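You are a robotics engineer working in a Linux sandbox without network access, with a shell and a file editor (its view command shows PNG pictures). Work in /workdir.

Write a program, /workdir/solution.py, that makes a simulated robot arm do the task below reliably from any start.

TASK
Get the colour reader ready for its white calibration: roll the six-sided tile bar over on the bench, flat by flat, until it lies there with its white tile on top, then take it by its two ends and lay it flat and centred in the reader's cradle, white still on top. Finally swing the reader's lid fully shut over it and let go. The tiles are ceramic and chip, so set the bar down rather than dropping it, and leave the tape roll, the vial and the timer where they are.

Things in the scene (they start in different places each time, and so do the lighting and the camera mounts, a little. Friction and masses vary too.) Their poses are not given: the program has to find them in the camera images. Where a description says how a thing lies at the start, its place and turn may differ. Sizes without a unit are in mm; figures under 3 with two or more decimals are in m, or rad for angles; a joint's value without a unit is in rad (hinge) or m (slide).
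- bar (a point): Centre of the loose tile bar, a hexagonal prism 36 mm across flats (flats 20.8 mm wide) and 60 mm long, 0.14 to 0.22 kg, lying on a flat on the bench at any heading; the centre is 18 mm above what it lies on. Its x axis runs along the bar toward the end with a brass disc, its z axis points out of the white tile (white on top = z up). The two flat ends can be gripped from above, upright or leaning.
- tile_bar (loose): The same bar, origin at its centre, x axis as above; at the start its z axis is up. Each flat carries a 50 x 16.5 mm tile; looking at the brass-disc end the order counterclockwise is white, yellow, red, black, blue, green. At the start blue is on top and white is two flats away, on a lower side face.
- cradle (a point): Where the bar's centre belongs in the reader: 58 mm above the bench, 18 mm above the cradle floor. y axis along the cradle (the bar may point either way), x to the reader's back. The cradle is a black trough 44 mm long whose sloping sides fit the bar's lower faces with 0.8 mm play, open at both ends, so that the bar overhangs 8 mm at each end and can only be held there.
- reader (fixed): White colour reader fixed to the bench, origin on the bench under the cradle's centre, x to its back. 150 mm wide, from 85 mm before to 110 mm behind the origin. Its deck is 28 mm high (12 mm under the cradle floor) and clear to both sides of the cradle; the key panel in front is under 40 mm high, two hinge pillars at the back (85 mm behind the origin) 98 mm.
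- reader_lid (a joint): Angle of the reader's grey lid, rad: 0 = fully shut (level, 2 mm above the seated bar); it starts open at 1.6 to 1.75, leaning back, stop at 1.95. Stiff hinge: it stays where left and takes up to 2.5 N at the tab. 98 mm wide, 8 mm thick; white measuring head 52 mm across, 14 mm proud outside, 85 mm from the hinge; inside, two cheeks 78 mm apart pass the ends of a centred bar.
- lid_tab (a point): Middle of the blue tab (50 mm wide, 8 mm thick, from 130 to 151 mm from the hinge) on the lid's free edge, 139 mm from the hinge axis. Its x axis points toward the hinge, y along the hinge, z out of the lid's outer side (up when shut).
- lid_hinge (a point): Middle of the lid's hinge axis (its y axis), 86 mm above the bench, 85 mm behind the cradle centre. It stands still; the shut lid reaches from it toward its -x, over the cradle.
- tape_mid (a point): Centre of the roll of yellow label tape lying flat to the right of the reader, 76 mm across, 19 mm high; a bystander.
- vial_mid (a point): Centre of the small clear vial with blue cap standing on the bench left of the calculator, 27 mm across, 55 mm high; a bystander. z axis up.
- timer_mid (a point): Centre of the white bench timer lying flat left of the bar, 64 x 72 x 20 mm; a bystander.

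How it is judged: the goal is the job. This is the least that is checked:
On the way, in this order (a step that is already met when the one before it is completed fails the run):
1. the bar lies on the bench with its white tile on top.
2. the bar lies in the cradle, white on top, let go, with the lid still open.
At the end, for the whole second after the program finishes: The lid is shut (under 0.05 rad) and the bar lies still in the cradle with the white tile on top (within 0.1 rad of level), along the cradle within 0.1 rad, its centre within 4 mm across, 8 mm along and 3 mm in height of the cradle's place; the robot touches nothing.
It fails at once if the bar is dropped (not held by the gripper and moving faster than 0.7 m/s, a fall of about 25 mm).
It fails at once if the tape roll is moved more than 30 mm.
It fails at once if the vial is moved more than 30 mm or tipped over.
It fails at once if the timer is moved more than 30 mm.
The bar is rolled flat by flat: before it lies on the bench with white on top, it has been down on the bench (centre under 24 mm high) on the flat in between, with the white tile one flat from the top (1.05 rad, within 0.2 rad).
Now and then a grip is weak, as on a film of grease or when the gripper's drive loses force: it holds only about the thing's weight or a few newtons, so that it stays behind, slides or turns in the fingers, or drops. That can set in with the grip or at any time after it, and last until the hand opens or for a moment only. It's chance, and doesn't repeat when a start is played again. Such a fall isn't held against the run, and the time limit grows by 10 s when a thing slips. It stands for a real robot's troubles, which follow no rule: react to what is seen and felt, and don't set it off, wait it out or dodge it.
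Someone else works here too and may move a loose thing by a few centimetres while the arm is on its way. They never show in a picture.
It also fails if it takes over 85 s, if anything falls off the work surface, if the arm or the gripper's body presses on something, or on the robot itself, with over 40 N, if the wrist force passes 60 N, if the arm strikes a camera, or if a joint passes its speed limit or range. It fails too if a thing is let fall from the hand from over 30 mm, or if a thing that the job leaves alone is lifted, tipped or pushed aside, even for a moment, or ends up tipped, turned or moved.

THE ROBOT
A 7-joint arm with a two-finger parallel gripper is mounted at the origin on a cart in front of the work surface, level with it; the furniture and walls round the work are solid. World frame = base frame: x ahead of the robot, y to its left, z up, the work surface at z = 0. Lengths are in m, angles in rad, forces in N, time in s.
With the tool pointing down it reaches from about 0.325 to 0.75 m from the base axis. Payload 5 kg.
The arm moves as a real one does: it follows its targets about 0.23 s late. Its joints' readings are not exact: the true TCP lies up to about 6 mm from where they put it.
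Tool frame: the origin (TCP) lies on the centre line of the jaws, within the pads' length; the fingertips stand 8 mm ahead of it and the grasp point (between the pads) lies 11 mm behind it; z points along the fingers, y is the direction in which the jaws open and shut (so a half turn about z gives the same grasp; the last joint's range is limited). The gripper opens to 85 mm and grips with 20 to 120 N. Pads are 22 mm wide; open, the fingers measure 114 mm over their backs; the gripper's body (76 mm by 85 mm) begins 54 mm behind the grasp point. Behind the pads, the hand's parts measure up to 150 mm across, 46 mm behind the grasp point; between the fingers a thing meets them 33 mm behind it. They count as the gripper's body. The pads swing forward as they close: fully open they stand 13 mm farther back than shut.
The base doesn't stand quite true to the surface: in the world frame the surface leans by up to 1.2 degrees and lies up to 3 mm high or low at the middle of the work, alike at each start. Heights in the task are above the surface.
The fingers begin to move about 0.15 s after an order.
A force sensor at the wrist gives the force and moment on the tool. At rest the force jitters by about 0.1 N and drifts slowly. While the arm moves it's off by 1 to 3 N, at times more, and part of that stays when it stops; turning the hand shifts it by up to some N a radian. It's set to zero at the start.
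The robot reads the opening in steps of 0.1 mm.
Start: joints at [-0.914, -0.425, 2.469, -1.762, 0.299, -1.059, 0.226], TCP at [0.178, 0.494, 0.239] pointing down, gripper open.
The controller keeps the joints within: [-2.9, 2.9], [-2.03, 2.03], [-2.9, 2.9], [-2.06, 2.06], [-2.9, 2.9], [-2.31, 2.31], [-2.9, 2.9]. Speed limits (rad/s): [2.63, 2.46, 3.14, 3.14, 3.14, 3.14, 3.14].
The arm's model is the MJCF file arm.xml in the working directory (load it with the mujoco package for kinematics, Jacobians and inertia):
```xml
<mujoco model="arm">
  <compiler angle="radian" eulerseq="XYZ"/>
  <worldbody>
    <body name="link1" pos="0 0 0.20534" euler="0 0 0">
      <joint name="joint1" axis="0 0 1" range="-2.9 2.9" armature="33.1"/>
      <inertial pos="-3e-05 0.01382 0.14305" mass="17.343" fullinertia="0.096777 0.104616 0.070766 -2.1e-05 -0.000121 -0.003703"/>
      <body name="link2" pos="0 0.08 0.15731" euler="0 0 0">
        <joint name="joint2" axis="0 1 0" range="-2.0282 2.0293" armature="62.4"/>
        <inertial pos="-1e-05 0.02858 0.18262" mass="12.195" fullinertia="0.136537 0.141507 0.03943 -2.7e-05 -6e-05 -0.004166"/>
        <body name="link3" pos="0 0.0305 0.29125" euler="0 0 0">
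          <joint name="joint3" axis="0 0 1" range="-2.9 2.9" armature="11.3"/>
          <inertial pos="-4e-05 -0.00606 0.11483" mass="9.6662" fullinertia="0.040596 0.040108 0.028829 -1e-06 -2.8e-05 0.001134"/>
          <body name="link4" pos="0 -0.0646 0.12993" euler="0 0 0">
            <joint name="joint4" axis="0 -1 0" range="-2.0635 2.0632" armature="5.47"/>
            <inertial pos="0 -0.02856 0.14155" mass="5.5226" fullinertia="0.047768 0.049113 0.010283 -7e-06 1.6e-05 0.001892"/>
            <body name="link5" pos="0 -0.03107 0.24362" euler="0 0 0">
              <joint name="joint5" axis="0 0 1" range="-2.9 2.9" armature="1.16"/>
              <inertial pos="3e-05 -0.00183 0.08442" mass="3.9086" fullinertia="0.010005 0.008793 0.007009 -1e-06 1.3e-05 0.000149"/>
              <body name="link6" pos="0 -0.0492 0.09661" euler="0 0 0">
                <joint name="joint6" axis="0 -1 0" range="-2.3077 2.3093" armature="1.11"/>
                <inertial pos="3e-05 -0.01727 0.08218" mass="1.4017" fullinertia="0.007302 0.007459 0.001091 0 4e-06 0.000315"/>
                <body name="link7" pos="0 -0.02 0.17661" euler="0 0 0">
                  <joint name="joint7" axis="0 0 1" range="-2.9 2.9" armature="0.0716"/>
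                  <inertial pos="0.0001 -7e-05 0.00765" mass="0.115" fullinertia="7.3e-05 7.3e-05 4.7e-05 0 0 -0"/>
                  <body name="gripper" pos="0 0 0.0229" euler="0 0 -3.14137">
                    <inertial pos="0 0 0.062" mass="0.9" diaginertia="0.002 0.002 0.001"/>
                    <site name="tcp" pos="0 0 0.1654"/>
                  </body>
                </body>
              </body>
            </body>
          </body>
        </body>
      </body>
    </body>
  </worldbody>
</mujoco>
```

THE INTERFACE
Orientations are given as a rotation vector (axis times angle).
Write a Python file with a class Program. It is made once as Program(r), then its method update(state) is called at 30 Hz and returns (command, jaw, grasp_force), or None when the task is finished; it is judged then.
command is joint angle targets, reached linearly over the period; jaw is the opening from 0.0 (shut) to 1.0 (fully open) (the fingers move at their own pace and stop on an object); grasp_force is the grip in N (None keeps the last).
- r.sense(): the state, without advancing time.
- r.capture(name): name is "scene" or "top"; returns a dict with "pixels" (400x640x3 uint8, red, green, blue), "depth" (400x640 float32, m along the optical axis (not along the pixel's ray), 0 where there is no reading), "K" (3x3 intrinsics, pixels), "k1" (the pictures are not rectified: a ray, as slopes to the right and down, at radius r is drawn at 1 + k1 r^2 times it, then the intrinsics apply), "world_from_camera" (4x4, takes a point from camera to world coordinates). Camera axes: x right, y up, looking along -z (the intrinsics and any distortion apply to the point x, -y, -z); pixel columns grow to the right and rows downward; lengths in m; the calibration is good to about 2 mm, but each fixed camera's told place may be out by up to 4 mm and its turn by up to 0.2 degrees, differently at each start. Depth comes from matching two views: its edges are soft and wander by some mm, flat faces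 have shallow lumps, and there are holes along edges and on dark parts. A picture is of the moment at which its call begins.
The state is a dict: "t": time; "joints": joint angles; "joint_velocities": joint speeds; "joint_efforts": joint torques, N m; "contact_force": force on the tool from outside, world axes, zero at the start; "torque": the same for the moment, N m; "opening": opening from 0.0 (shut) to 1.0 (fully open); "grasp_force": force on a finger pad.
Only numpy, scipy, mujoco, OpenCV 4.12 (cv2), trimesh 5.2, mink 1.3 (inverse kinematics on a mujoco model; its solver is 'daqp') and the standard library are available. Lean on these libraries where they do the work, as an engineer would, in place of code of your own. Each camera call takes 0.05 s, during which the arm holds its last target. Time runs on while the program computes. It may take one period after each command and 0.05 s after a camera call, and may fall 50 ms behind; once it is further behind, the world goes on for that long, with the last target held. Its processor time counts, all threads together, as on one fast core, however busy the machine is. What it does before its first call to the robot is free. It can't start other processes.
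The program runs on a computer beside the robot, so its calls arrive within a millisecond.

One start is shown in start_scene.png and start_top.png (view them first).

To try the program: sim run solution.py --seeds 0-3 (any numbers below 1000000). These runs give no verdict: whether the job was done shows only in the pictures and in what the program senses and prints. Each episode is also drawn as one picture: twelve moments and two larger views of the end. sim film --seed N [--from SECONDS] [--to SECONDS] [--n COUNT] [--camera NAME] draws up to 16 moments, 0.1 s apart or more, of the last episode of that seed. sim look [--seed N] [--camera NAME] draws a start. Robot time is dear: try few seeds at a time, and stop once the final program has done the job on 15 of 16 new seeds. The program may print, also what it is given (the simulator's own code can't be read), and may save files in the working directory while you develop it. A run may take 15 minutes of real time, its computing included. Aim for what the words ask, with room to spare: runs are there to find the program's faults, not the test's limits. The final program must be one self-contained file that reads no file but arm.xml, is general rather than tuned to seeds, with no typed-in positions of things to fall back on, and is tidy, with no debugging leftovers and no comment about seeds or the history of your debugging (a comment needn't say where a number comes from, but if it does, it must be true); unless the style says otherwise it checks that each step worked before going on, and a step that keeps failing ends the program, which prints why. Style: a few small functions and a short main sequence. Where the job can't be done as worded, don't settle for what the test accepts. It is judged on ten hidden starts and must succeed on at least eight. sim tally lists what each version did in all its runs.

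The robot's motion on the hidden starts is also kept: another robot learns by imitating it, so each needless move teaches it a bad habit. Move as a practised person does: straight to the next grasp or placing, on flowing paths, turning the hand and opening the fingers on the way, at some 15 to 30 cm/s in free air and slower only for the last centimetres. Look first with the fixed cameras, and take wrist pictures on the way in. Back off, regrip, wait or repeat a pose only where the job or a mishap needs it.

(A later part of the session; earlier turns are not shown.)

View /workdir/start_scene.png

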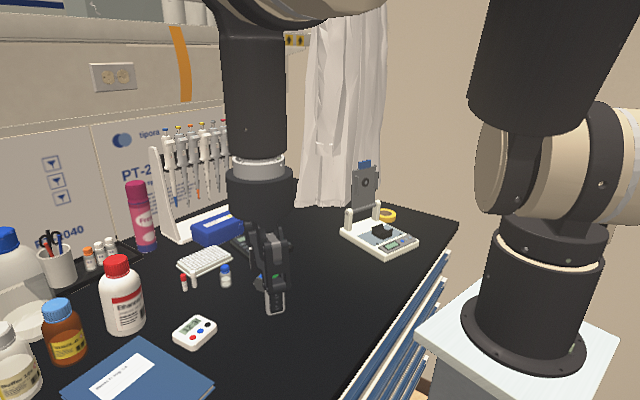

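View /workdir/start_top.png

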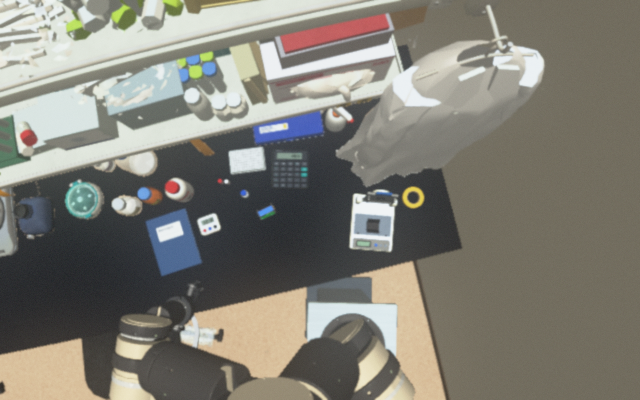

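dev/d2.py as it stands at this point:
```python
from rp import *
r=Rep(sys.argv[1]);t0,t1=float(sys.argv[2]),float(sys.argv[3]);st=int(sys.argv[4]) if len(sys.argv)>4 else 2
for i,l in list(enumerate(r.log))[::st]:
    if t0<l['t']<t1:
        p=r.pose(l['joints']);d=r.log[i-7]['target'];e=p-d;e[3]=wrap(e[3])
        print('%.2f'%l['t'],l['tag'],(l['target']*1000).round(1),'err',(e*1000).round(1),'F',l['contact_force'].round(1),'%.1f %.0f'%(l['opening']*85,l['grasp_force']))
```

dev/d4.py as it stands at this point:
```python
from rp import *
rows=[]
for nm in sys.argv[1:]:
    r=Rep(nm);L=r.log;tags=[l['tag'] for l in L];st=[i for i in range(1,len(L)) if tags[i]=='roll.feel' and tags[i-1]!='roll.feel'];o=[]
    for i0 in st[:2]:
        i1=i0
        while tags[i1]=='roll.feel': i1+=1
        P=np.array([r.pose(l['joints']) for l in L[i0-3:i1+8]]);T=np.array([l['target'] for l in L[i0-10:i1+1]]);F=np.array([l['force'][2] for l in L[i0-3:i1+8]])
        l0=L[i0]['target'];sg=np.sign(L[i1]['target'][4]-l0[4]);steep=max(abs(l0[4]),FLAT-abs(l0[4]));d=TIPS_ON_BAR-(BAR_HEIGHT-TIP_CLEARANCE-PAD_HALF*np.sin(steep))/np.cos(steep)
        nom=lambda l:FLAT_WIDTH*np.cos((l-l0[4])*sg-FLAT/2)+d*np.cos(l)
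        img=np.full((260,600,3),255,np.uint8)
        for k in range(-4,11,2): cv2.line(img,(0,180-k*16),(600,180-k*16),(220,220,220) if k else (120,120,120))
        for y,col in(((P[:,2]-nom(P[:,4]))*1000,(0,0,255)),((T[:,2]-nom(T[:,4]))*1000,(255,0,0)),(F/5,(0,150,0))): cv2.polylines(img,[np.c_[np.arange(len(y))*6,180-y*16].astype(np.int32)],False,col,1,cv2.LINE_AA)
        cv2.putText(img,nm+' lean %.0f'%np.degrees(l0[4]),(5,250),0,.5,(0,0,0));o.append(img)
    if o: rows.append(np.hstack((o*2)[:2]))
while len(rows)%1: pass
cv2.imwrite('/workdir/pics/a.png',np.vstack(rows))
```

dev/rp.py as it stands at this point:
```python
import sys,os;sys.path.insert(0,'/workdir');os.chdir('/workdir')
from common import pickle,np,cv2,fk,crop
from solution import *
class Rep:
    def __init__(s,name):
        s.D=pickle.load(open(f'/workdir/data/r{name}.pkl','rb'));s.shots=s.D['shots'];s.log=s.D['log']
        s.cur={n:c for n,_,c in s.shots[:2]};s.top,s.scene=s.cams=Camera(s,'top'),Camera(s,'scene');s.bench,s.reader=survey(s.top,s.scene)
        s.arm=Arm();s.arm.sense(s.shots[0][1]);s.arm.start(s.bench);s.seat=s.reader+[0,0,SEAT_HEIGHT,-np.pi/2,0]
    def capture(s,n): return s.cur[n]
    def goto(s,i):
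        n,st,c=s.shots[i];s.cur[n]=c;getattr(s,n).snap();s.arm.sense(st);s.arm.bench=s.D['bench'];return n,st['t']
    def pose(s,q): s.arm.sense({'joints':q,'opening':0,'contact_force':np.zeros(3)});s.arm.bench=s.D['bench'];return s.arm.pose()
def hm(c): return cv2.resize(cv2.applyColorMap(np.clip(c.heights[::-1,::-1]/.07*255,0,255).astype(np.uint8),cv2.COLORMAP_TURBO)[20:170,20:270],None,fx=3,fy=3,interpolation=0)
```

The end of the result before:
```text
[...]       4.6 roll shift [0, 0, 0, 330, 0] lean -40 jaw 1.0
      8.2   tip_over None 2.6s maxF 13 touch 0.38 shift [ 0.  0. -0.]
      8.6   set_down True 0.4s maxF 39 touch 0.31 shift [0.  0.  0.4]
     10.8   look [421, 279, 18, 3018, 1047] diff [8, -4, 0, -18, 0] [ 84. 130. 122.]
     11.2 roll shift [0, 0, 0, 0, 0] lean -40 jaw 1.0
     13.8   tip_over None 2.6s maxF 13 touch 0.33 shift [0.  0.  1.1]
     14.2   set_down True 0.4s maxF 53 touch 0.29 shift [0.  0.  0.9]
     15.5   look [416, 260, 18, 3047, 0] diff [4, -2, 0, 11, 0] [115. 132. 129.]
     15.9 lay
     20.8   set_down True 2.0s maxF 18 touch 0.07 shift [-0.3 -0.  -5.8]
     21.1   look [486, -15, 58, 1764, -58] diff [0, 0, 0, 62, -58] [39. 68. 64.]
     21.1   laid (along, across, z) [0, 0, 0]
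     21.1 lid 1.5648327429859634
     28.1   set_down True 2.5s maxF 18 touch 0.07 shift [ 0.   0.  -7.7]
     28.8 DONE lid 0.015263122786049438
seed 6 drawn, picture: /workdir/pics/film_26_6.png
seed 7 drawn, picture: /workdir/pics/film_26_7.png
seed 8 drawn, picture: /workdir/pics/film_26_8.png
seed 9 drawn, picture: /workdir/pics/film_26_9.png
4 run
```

```bash
cd /workdir/dev && python d2.py 67725 12.9 14.5 1 | cut -c1-140; python d4.py 67725 85413 99972 15874
```

View /workdir/pics/a.png

```text
12.91 roll.feel [ 411.6  266.4   23.4 -105.5   89.6] err [ -0.5   1.9   0.2   3.6 -11.1] F [-0.3  0.4 -1.9] 59.2 24
12.94 roll.feel [ 411.6  266.    23.2 -105.5  107.3] err [ -0.6   2.    0.4   3.8 -10.9] F [-0.5  0.  -2.1] 59.2 24
12.97 roll.feel [ 411.5  265.6   23.1 -105.5  124.6] err [ -0.6   2.1   0.7   3.9 -10.6] F [-0.1  0.7 -2. ] 59.2 24
13.01 roll.feel [ 411.5  265.2   22.9 -105.5  141.5] err [ -0.6   2.2   0.8   4.  -10.4] F [ 0.1  0.5 -2.1] 59.2 24
13.04 roll.feel [ 411.4  264.9   22.8 -105.5  157.9] err [ -0.5   2.2   1.1   3.9 -10.1] F [-0.1  0.8 -2.4] 59.2 24
13.07 roll.feel [ 411.4  264.6   22.7 -105.5  173.8] err [-0.4  2.2  1.3  3.9 -9.9] F [-0.4  1.1 -1.9] 59.2 24
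13.11 roll.feel [ 411.4  264.2   22.5 -105.5  189.2] err [-0.4  2.2  1.4  3.8 -9.8] F [-0.2  0.2 -2.1] 59.2 24
13.14 roll.feel [ 411.3  263.9   22.4 -105.5  204.1] err [-0.3  2.1  1.6  3.7 -9.7] F [-0.9  0.2 -2.3] 59.2 24
13.18 roll.feel [ 411.3  263.6   22.3 -105.5  218.5] err [-0.3  2.1  1.8  3.5 -9.6] F [-0.9 -0.6 -2.2] 59.2 24
13.21 roll.feel [ 411.3  263.3   22.1 -105.5  232.2] err [-0.3  2.   1.8  3.3 -9.6] F [-0.7 -0.9 -2.1] 59.2 24
13.24 roll.feel [ 411.3  263.    22.  -105.5  245.3] err [-0.2  1.9  1.8  3.1 -9.6] F [-0.2 -0.5 -2.1] 59.2 24
13.28 roll.feel [ 411.2  262.8   21.9 -105.5  257.8] err [-0.2  1.7  1.8  2.8 -9.6] F [ 0.3 -0.1 -2.1] 59.2 24
13.31 roll.feel [ 411.2  262.5   21.8 -105.5  269.6] err [-0.1  1.6  1.9  2.5 -9.6] F [-0.1 -0.3 -2.1] 59.2 24
13.34 roll.feel [ 411.2  262.3   21.7 -105.5  280.7] err [-0.1  1.4  1.9  2.2 -9.5] F [-0.3 -0.1 -2.5] 59.2 24
13.38 roll.feel [ 411.2  262.1   21.5 -105.5  291.1] err [ 0.   1.3  1.9  1.8 -9.5] F [-0.5 -0.  -2.3] 59.2 24
13.41 roll.feel [ 411.1  261.9   21.4 -105.5  300.7] err [ 0.1  1.1  2.   1.4 -9.5] F [-0.7  0.4 -2.4] 59.2 24
13.44 roll.feel [ 411.1  261.7   21.3 -105.5  309.5] err [ 0.2  0.9  2.   1.  -9.4] F [-0.6  0.8 -2.6] 59.2 24
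13.47 roll.feel [ 411.1  261.6   21.2 -105.5  317.5] err [ 0.3  0.7  2.   0.6 -9.4] F [-0.7  0.8 -2.5] 59.2 24
13.51 roll.feel [ 411.1  261.4   21.2 -105.5  324.7] err [ 0.5  0.5  2.1  0.2 -9.3] F [ 0.   0.3 -2.5] 59.2 24
13.54 roll.feel [ 411.1  261.3   21.1 -105.5  331. ] err [ 0.6  0.3  2.1 -0.3 -9.2] F [-0.1  0.5 -2.1] 59.2 24
13.57 roll.feel [ 411.1  261.2   21.  -105.5  336.4] err [ 0.7  0.2  2.1 -0.7 -9.1] F [-0.3  0.7 -2.8] 59.2 24
13.61 roll.feel [ 411.   261.1   21.  -105.5  340.9] err [ 0.8 -0.   2.1 -1.2 -9. ] F [-0.   0.6 -2.4] 59.2 24
13.64 roll.feel [ 411.   261.    20.9 -105.5  344.4] err [ 1.  -0.3  2.1 -1.7 -8.9] F [-0.   0.1 -2.1] 59.2 24
13.68 roll.feel [ 411.   261.    20.9 -105.5  347. ] err [ 1.3 -0.5  2.  -2.3 -8.9] F [ 0.2  0.3 -2.7] 59.2 24
13.71 roll.feel [ 411.   260.9   20.9 -105.5  348.5] err [ 1.7 -0.8  2.  -2.9 -8.9] F [ 0.4 -0.2 -2.6] 59.2 24
13.74 roll.feel [ 411.   260.9   20.9 -105.5  349.1] err [ 1.8 -1.   1.9 -3.4 -8.8] F [ 0.3  0.2 -2.8] 59.2 24
13.78 roll.down [ 411.   260.9   20.8 -105.5  349.1] err [ 1.8 -1.1  1.9 -3.7 -8.4] F [-0.2  0.2 -2.2] 59.2 24
13.81 roll.down [ 411.   260.9   20.6 -105.5  349.1] err [ 1.9 -1.2  2.  -4.1 -7.9] F [ 0.1 -0.4 -2.2] 59.2 24
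13.84 roll.down [ 411.   260.9   20.5 -105.5  349.1] err [ 2.  -1.   2.  -4.1 -7.2] F [-0.1 -0.  -2.4] 59.2 24
13.88 roll.down [ 411.   260.9   20.4 -105.5  349.1] err [ 2.  -0.8  2.1 -4.  -6.4] F [-0.1  0.3 -2.2] 59.2 24
13.91 roll.down [ 411.   260.9   20.3 -105.5  349.1] err [ 2.  -0.6  2.1 -3.9 -5.4] F [-0.1  0.1 -2.3] 59.2 24
13.94 roll.down [ 411.   260.9   20.2 -105.5  349.1] err [ 1.8 -0.6  2.  -3.6 -4.5] F [ 0.2  0.1 -2.3] 59.2 24
13.97 roll.down [ 411.   260.9   20.1 -105.5  349.1] err [ 1.4 -0.6  1.8 -3.3 -3.4] F [ 0.3  0.5 -2.1] 59.2 24
14.01 roll.down [ 411.   260.9   19.9 -105.5  349.1] err [ 1.  -0.7  1.7 -3.1 -2.4] F [-0.4  0.2 -2.2] 59.2 24
14.04 roll.down [ 411.   260.9   19.8 -105.5  349.1] err [ 0.8 -0.9  1.5 -2.8 -1.9] F [-0.2  0.2 -2.1] 59.2 24
14.07 roll.down [ 411.   260.9   19.7 -105.5  349.1] err [ 0.6 -0.9  1.2 -2.4 -1.6] F [-0.1  0.1 -2.1] 59.2 24
14.11 roll.down [ 411.   260.9   20.5 -105.5  349.1] err [ 0.4 -0.8  0.9 -1.8 -1.5] F [ 0.6 -2.2  9. ] 59.2 26
14.14 roll.down [ 411.   260.9   21.5 -105.5  349.1] err [ 0.5 -0.6  0.8 -1.5 -1.3] F [-1.6 -9.5 42.5] 59.2 29
14.18 roll.down [ 411.   260.9   21.8 -105.5  349.1] err [ 0.5 -0.6  0.8 -1.  -1.1] F [ -4.3 -11.6  51.8] 59.2 31
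14.21 roll [ 411.   260.9   21.8 -105.5  349.1] err [ 0.6 -0.6  0.8 -0.7 -1. ] F [ -4.4 -11.5  50.6] 59.2 31
14.24 roll [ 411.   260.9   21.8 -105.5  349.1] err [ 0.6 -0.6  1.  -0.8 -1. ] F [-3.2 -8.7 44.3] 59.2 30
14.28 roll [ 411.   260.9   21.8 -105.5  349.1] err [ 0.6 -0.6  1.2 -0.8 -0.9] F [-1.1 -5.1 30.5] 59.2 28
14.31 roll [ 411.   260.9   21.8 -105.5  349.1] err [ 0.5 -0.5  1.4 -0.7 -0.9] F [ 1.5 -2.8 15.6] 59.2 26
14.34 roll [ 411.   260.9   21.8 -105.5  349.1] err [ 0.5 -0.4  0.8 -0.3 -0.9] F [ 2.2 -0.7  4. ] 59.2 25
14.38 roll [ 411.   260.9   21.8 -105.5  349.1] err [ 0.2 -0.2 -0.2  0.3 -0.8] F [ 0.3  0.1 -0.7] 60.6 0
14.41 roll [ 411.   260.9   21.8 -105.5  349.1] err [-0.2  0.  -0.4  0.8 -0.6] F [ 0.5 -0.1 -0.4] 65.0 0
14.44 roll [ 411.   260.9   21.8 -105.5  349.1] err [-0.5  0.2 -0.3  1.1 -0.4] F [ 0.2 -0.  -0.2] 69.7 0
14.47 take [ 411.   260.9   21.8 -105.5  348.9] err [-0.5  0.3 -0.2  1.2 -0.3] F [ 0.  -0.1 -0.5] 74.2 0
```

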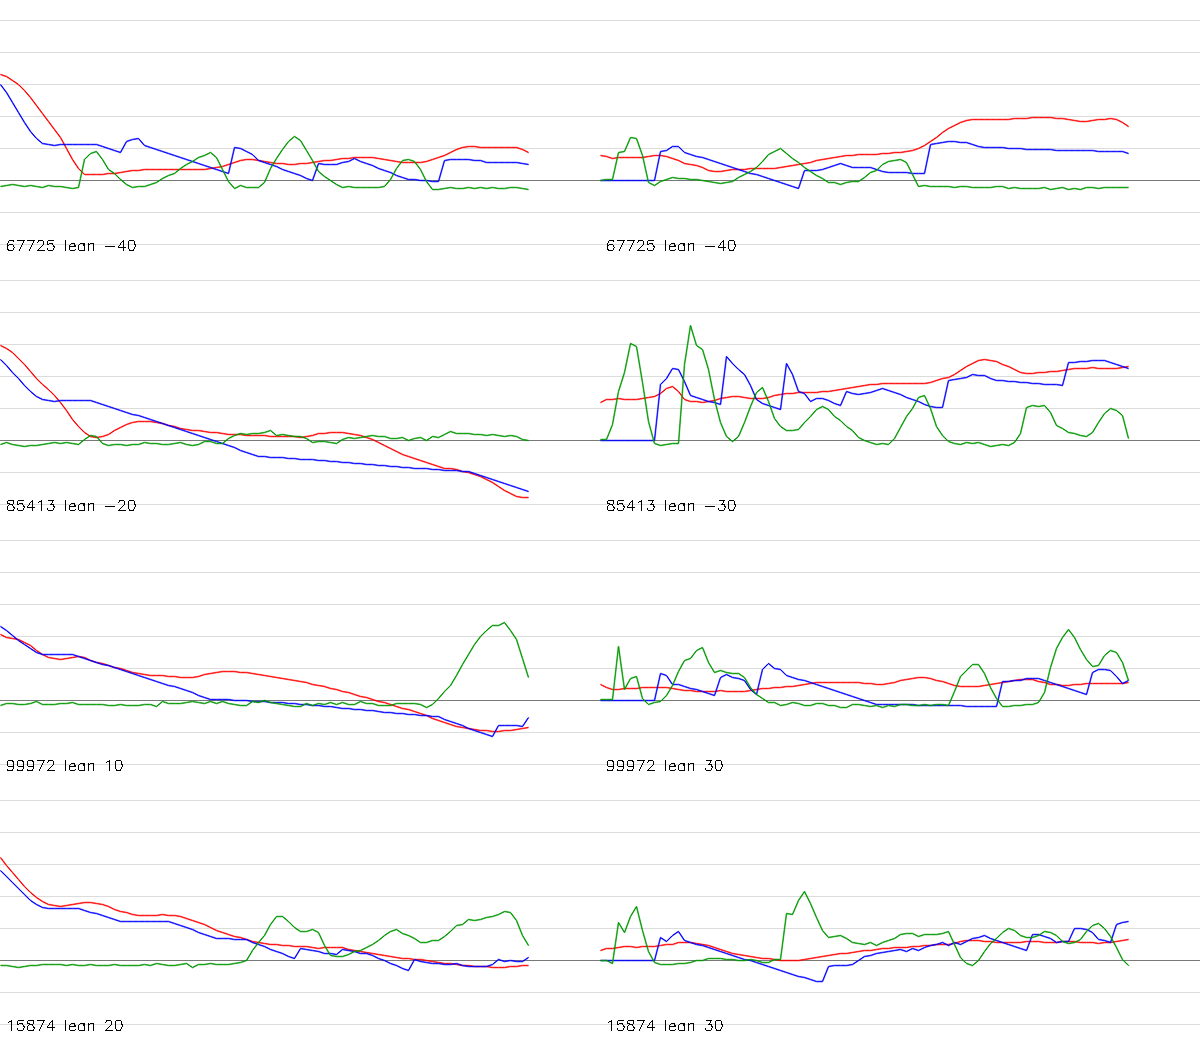

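```bash
cd /workdir/dev && cat > d9.py <<'E'
from rp import *
r=Rep(sys.argv[1]);t0,t1=float(sys.argv[2]),float(sys.argv[3]);L=r.log
t=np.array([l['t'] for l in L]);Q=np.array([l['joints'] for l in L]);C=np.array([l['q'] for l in L]);F=np.array([l['force'] for l in L])
Cd=np.array([np.interp(t-.233,t,c) for c in C.T]).T;E=Q-Cd;V=np.gradient(Cd,t,axis=0);m=(t>t0)&(t<t1);rows=[]
for j in range(7):
    img=np.full((150,1400,3),255,np.uint8);x=(t[m]-t0)/(t1-t0)*1400
    for k in range(-3,4): cv2.line(img,(0,75+k*20),(1400,75+k*20),(225,225,225) if k else (120,120,120))
    for s in range(int(t0)+1,int(t1)+1): xx=int((s-t0)/(t1-t0)*1400);cv2.line(img,(xx,0),(xx,150),(225,225,225));cv2.putText(img,str(s),(xx,148),0,.35,(0,0,0))
    cur=((E[m,j]*1e4,(0,0,255)),(V[m,j]*150,(255,0,0))) if j<6 else ((F[m,2]*1.3,(0,150,0)),)
    for y,col in cur: cv2.polylines(img,[np.c_[x,75-y].astype(np.int32)],False,col,1,cv2.LINE_AA)
    cv2.putText(img,'j%d'%(j+1),(3,12),0,.5,(0,0,0));rows.append(img)
cv2.imwrite('/workdir/pics/a.png',np.vstack(rows))
E
python d9.py 67725 3.5 17
```

View /workdir/pics/a.png

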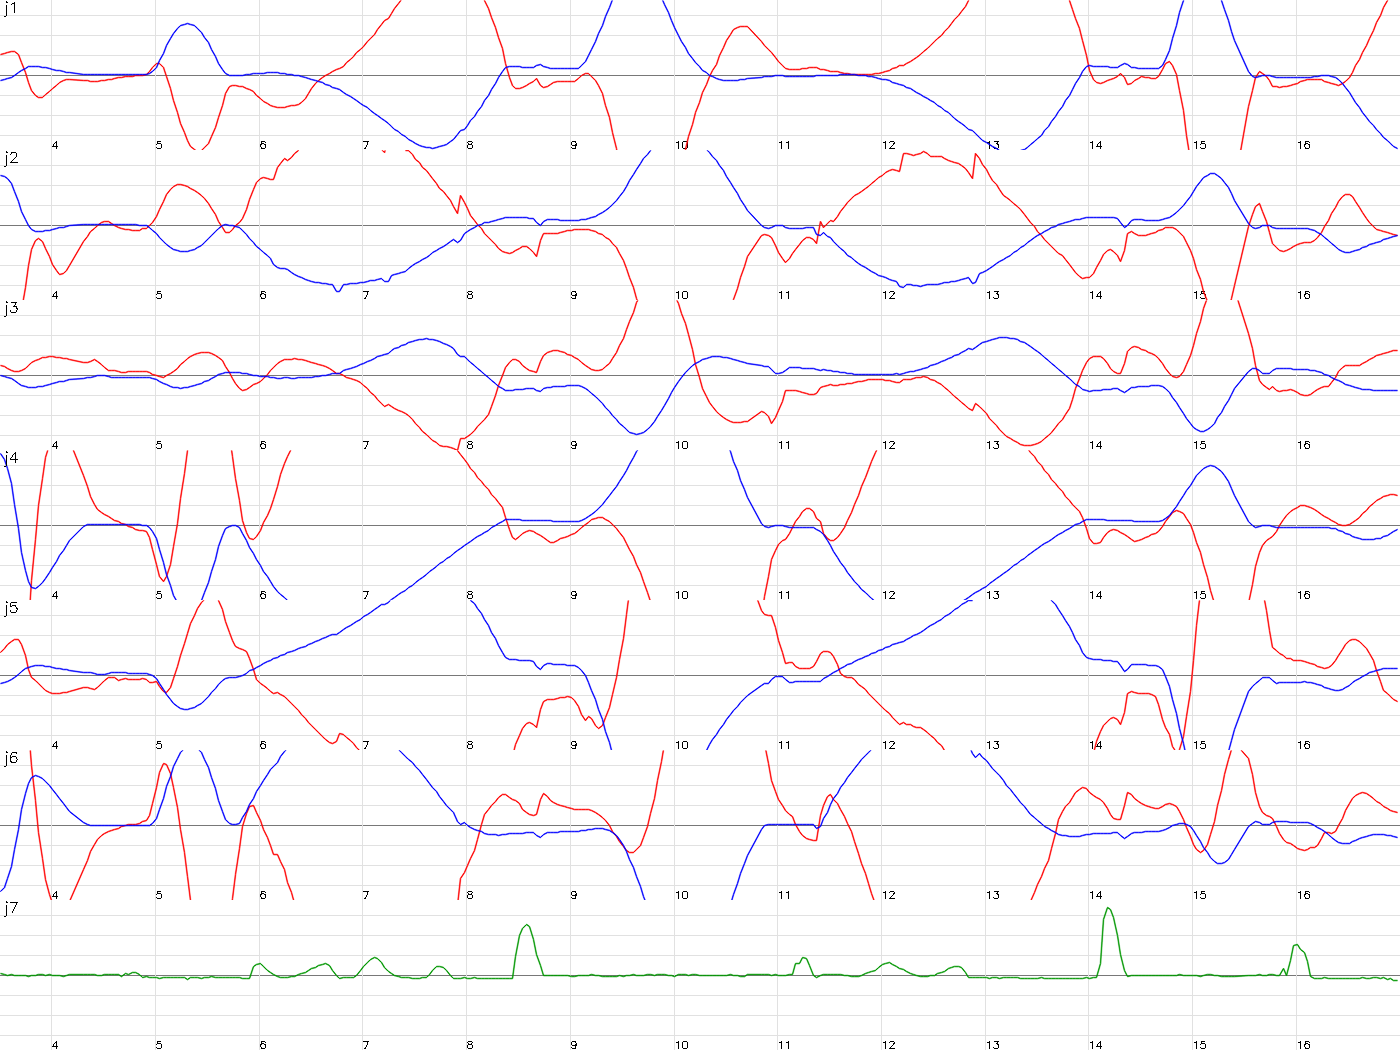

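```bash
cd /workdir/dev && cat > id6.py <<'E'
from rp import *
from scipy.ndimage import gaussian_filter1d as G
np.set_printoptions(precision=4,suppress=True,linewidth=160)
D=[]
for nm in '67725 85413 99972 15874 14778 70127'.split():
    L=pickle.load(open(f'/workdir/data/r{nm}.pkl','rb'))['log']
    t=np.array([l['t'] for l in L]);Q=np.array([l['joints'] for l in L]);C=np.array([l['q'] for l in L]);F=np.array([l['force'] for l in L]);tag=np.array([l['tag'] for l in L])
    m=np.array([x.startswith('roll.') for x in tag]);free=np.linalg.norm(F,axis=1)<4
    gap=np.r_[0,np.diff(t)]>.04;ok=np.convolve(gap,np.ones(20))[:len(t)]==0
    D.append((t,Q,C,m&free&ok,free&ok&(t>4),F,nm))
N=24
for sel in (3,4):
  print('set',sel)
  for j in range(7):
    X=[];Y=[]
    for d in D:
        t,Q,C=d[:3];m=d[sel]
        Cd=np.interp(t-.255,t,C[:,j]);V=np.gradient(Cd,t);A=G(np.gradient(V,t),1.5);J=G(np.gradient(A,t),1.5)
        X.append(np.c_[V,A,J,np.tanh(V/.01),np.ones(len(t))][m]);Y.append((Q[:,j]-Cd)[m])
    X=np.vstack(X);Y=np.concatenate(Y);o=[]
    for k in ([0,4],[0,1,4],[0,1,2,4],[0,1,2,3,4]):
        c=np.linalg.lstsq(X[:,k],Y,rcond=None)[0];o.append(np.std(Y-X[:,k]@c)*1000)
    print(j+1,'raw %.2f'%(Y.std()*1000),np.round(o,2),c*1000)
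E
python id6.py
```

```text
set 3
1 raw 1.82 [1.82 1.25 1.25 1.22] [-1.1878  2.8296  0.0121  0.4816 -0.182 ]
2 raw 1.78 [1.52 1.5  1.5  1.5 ] [-4.8377  0.676  -0.0113  0.0454 -1.8003]
3 raw 1.45 [1.44 0.63 0.62 0.56] [ 1.2182  5.0392 -0.0395 -0.4939  0.0159]
4 raw 2.86 [2.76 1.   0.84 0.79] [-2.2953  6.1477 -0.3144 -0.4809 -0.5418]
5 raw 3.39 [3.27 1.1  0.96 0.8 ] [-3.1018  6.8504 -0.3726 -0.8038 -0.1613]
6 raw 4.05 [3.87 1.02 0.88 0.81] [-2.7593  6.7496 -0.2739 -0.5718  0.4226]
7 raw 5.63 [5.6  0.89 0.59 0.56] [-2.3539  7.317  -0.3043 -0.3187 -0.0045]
set 4
1 raw 1.94 [1.93 1.05 1.05 1.04] [-0.0659  2.7652  0.0466 -0.2253  0.1262]
2 raw 1.81 [1.81 1.78 1.78 1.77] [-1.6944  0.5454  0.0467  0.2929 -1.2282]
3 raw 1.67 [1.66 0.66 0.61 0.55] [ 0.5866  5.0016 -0.1616 -0.4458 -0.1324]
4 raw 3.49 [3.47 1.03 0.74 0.71] [-2.3438  5.8969 -0.33   -0.3574 -0.2911]
5 raw 3.43 [3.37 1.06 0.8  0.74] [-3.9006  6.4457 -0.3831 -0.3922 -0.0555]
6 raw 5.47 [5.46 1.38 0.81 0.75] [-2.5997  6.4366 -0.3725 -0.4705  0.138 ]
7 raw 6.29 [6.28 1.36 0.81 0.8 ] [-2.0745  6.8271 -0.2944 -0.2212  0.0166]
```

```bash
cd /workdir/dev && cat > id7.py <<'E'
from rp import *
from scipy import signal
np.set_printoptions(precision=3,suppress=True,linewidth=160)
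D=[];dt=1/120
for nm in '67725 85413 99972 15874 14778 70127'.split():
    L=pickle.load(open(f'/workdir/data/r{nm}.pkl','rb'))['log']
    t=np.array([l['t'] for l in L]);Q=np.array([l['joints'] for l in L]);C=np.array([l['q'] for l in L]);F=np.array([l['force'] for l in L])
    # command k is ramped over the period that ends at state k+1's time unless a pause follows
    te=np.r_[t[1:],t[-1]+1/30];ts=te-1/30
    big=np.diff(t,append=t[-1]+1/30)>.04
    # pauses happen before the command is issued
    T=np.c_[ts+1e-6,te].ravel();CC=np.stack([np.vstack([C[:1],C[:-1]]),C],1).reshape(-1,7)
    g=np.arange(0,t[-1],dt);U=np.array([np.interp(g,T,c) for c in CC.T]).T
    free=np.convolve(np.linalg.norm(F,axis=1)>4,np.ones(12))[:len(t)]==0
    D.append((t,Q,g,U,free&(t>3.5)))
def tf(p):
    d,w1,w,z,a,k=p
    num=np.polymul([w1*w1],[a*2*z*w,w*w+a*2*z*w*k,w*w*k]);den=np.polymul([1,2*w1,w1*w1],[1,2*z*w+k,w*w+2*z*w*k*a,w*w*k]) 
    return signal.bilinear(num,den,1/dt)
def res(p,j,DD):
    b,a=tf(p);o=[]
    for t,Q,g,U,m in DD:
        y=signal.lfilter(b,a,U[:,j]-U[0,j])+U[0,j];o.append((np.interp(t-p[0],g,y)-Q[:,j])[m])
    return np.concatenate(o)*1000
if __name__=='__main__':
  P=[]
  for j in range(7):
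    best=min((least_squares(res,x0,args=(j,D),bounds=([0,3,3,.1,0,0.001],[.3,200,200,5,1.5,20])) for x0 in([.06,12,15,.7,1,1],[.05,20,12,.7,0.1,.1],[.1,15,30,.7,.5,2])),key=lambda r:r.cost)
    P.append(best.x);print(j+1,best.x,'rms %.2f'%best.fun.std(),[round(res(best.x,j,[d]).std(),2) for d in D],[round(res(best.x,j,[d]).mean(),2) for d in D])
  np.save('/workdir/data/servo.npy',P)
E
OMP_NUM_THREADS=1 python id7.py
```

```text
1 [ 0.054 11.898 15.004  0.705  1.004  1.016] rms 1.04 [np.float64(0.85), np.float64(0.87), np.float64(1.06), np.float64(1.14), np.float64(0.99), np.float64(1.06)] [np.float64(-0.25), np.float64(0.0), np.float64(0.15), np.float64(-0.76), np.float64(-0.28), np.float64(-0.0)]
2 [ 0.107 18.036 29.224  0.49   0.747  2.161] rms 1.85 [np.float64(1.73), np.float64(2.02), np.float64(1.62), np.float64(1.55), np.float64(2.2), np.float64(1.82)] [np.float64(0.98), np.float64(1.22), np.float64(0.97), np.float64(0.74), np.float64(1.35), np.float64(1.24)]
3 [ 0.062 12.428 45.954  0.436  0.8    2.213] rms 0.57 [np.float64(0.56), np.float64(0.56), np.float64(0.46), np.float64(0.57), np.float64(0.56), np.float64(0.62)] [np.float64(0.15), np.float64(0.02), np.float64(0.06), np.float64(0.23), np.float64(0.16), np.float64(0.01)]
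4 [ 0.044 11.1   26.934  0.491  0.961  0.812] rms 0.67 [np.float64(0.61), np.float64(0.77), np.float64(0.56), np.float64(0.67), np.float64(0.62), np.float64(0.69)] [np.float64(0.16), np.float64(0.27), np.float64(0.19), np.float64(0.24), np.float64(0.2), np.float64(0.23)]
5 [ 0.023  9.911 21.088  0.357  0.904  1.092] rms 0.67 [np.float64(0.52), np.float64(0.74), np.float64(0.84), np.float64(0.6), np.float64(0.74), np.float64(0.52)] [np.float64(0.18), np.float64(0.06), np.float64(0.07), np.float64(0.05), np.float64(0.02), np.float64(0.09)]
6 [ 0.04  10.804 28.145  0.449  0.978  0.74 ] rms 0.62 [np.float64(0.52), np.float64(0.54), np.float64(0.57), np.float64(0.59), np.float64(0.75), np.float64(0.68)] [np.float64(-0.05), np.float64(0.01), np.float64(0.07), np.float64(0.09), np.float64(-0.12), np.float64(-0.13)]
7 [ 0.028 10.169 24.213  0.491  0.972  0.891] rms 0.30 [np.float64(0.26), np.float64(0.27), np.float64(0.36), np.float64(0.26), np.float64(0.31), np.float64(0.29)] [np.float64(-0.06), np.float64(-0.02), np.float64(0.03), np.float64(-0.08), np.float64(-0.1), np.float64(0.02)]
```

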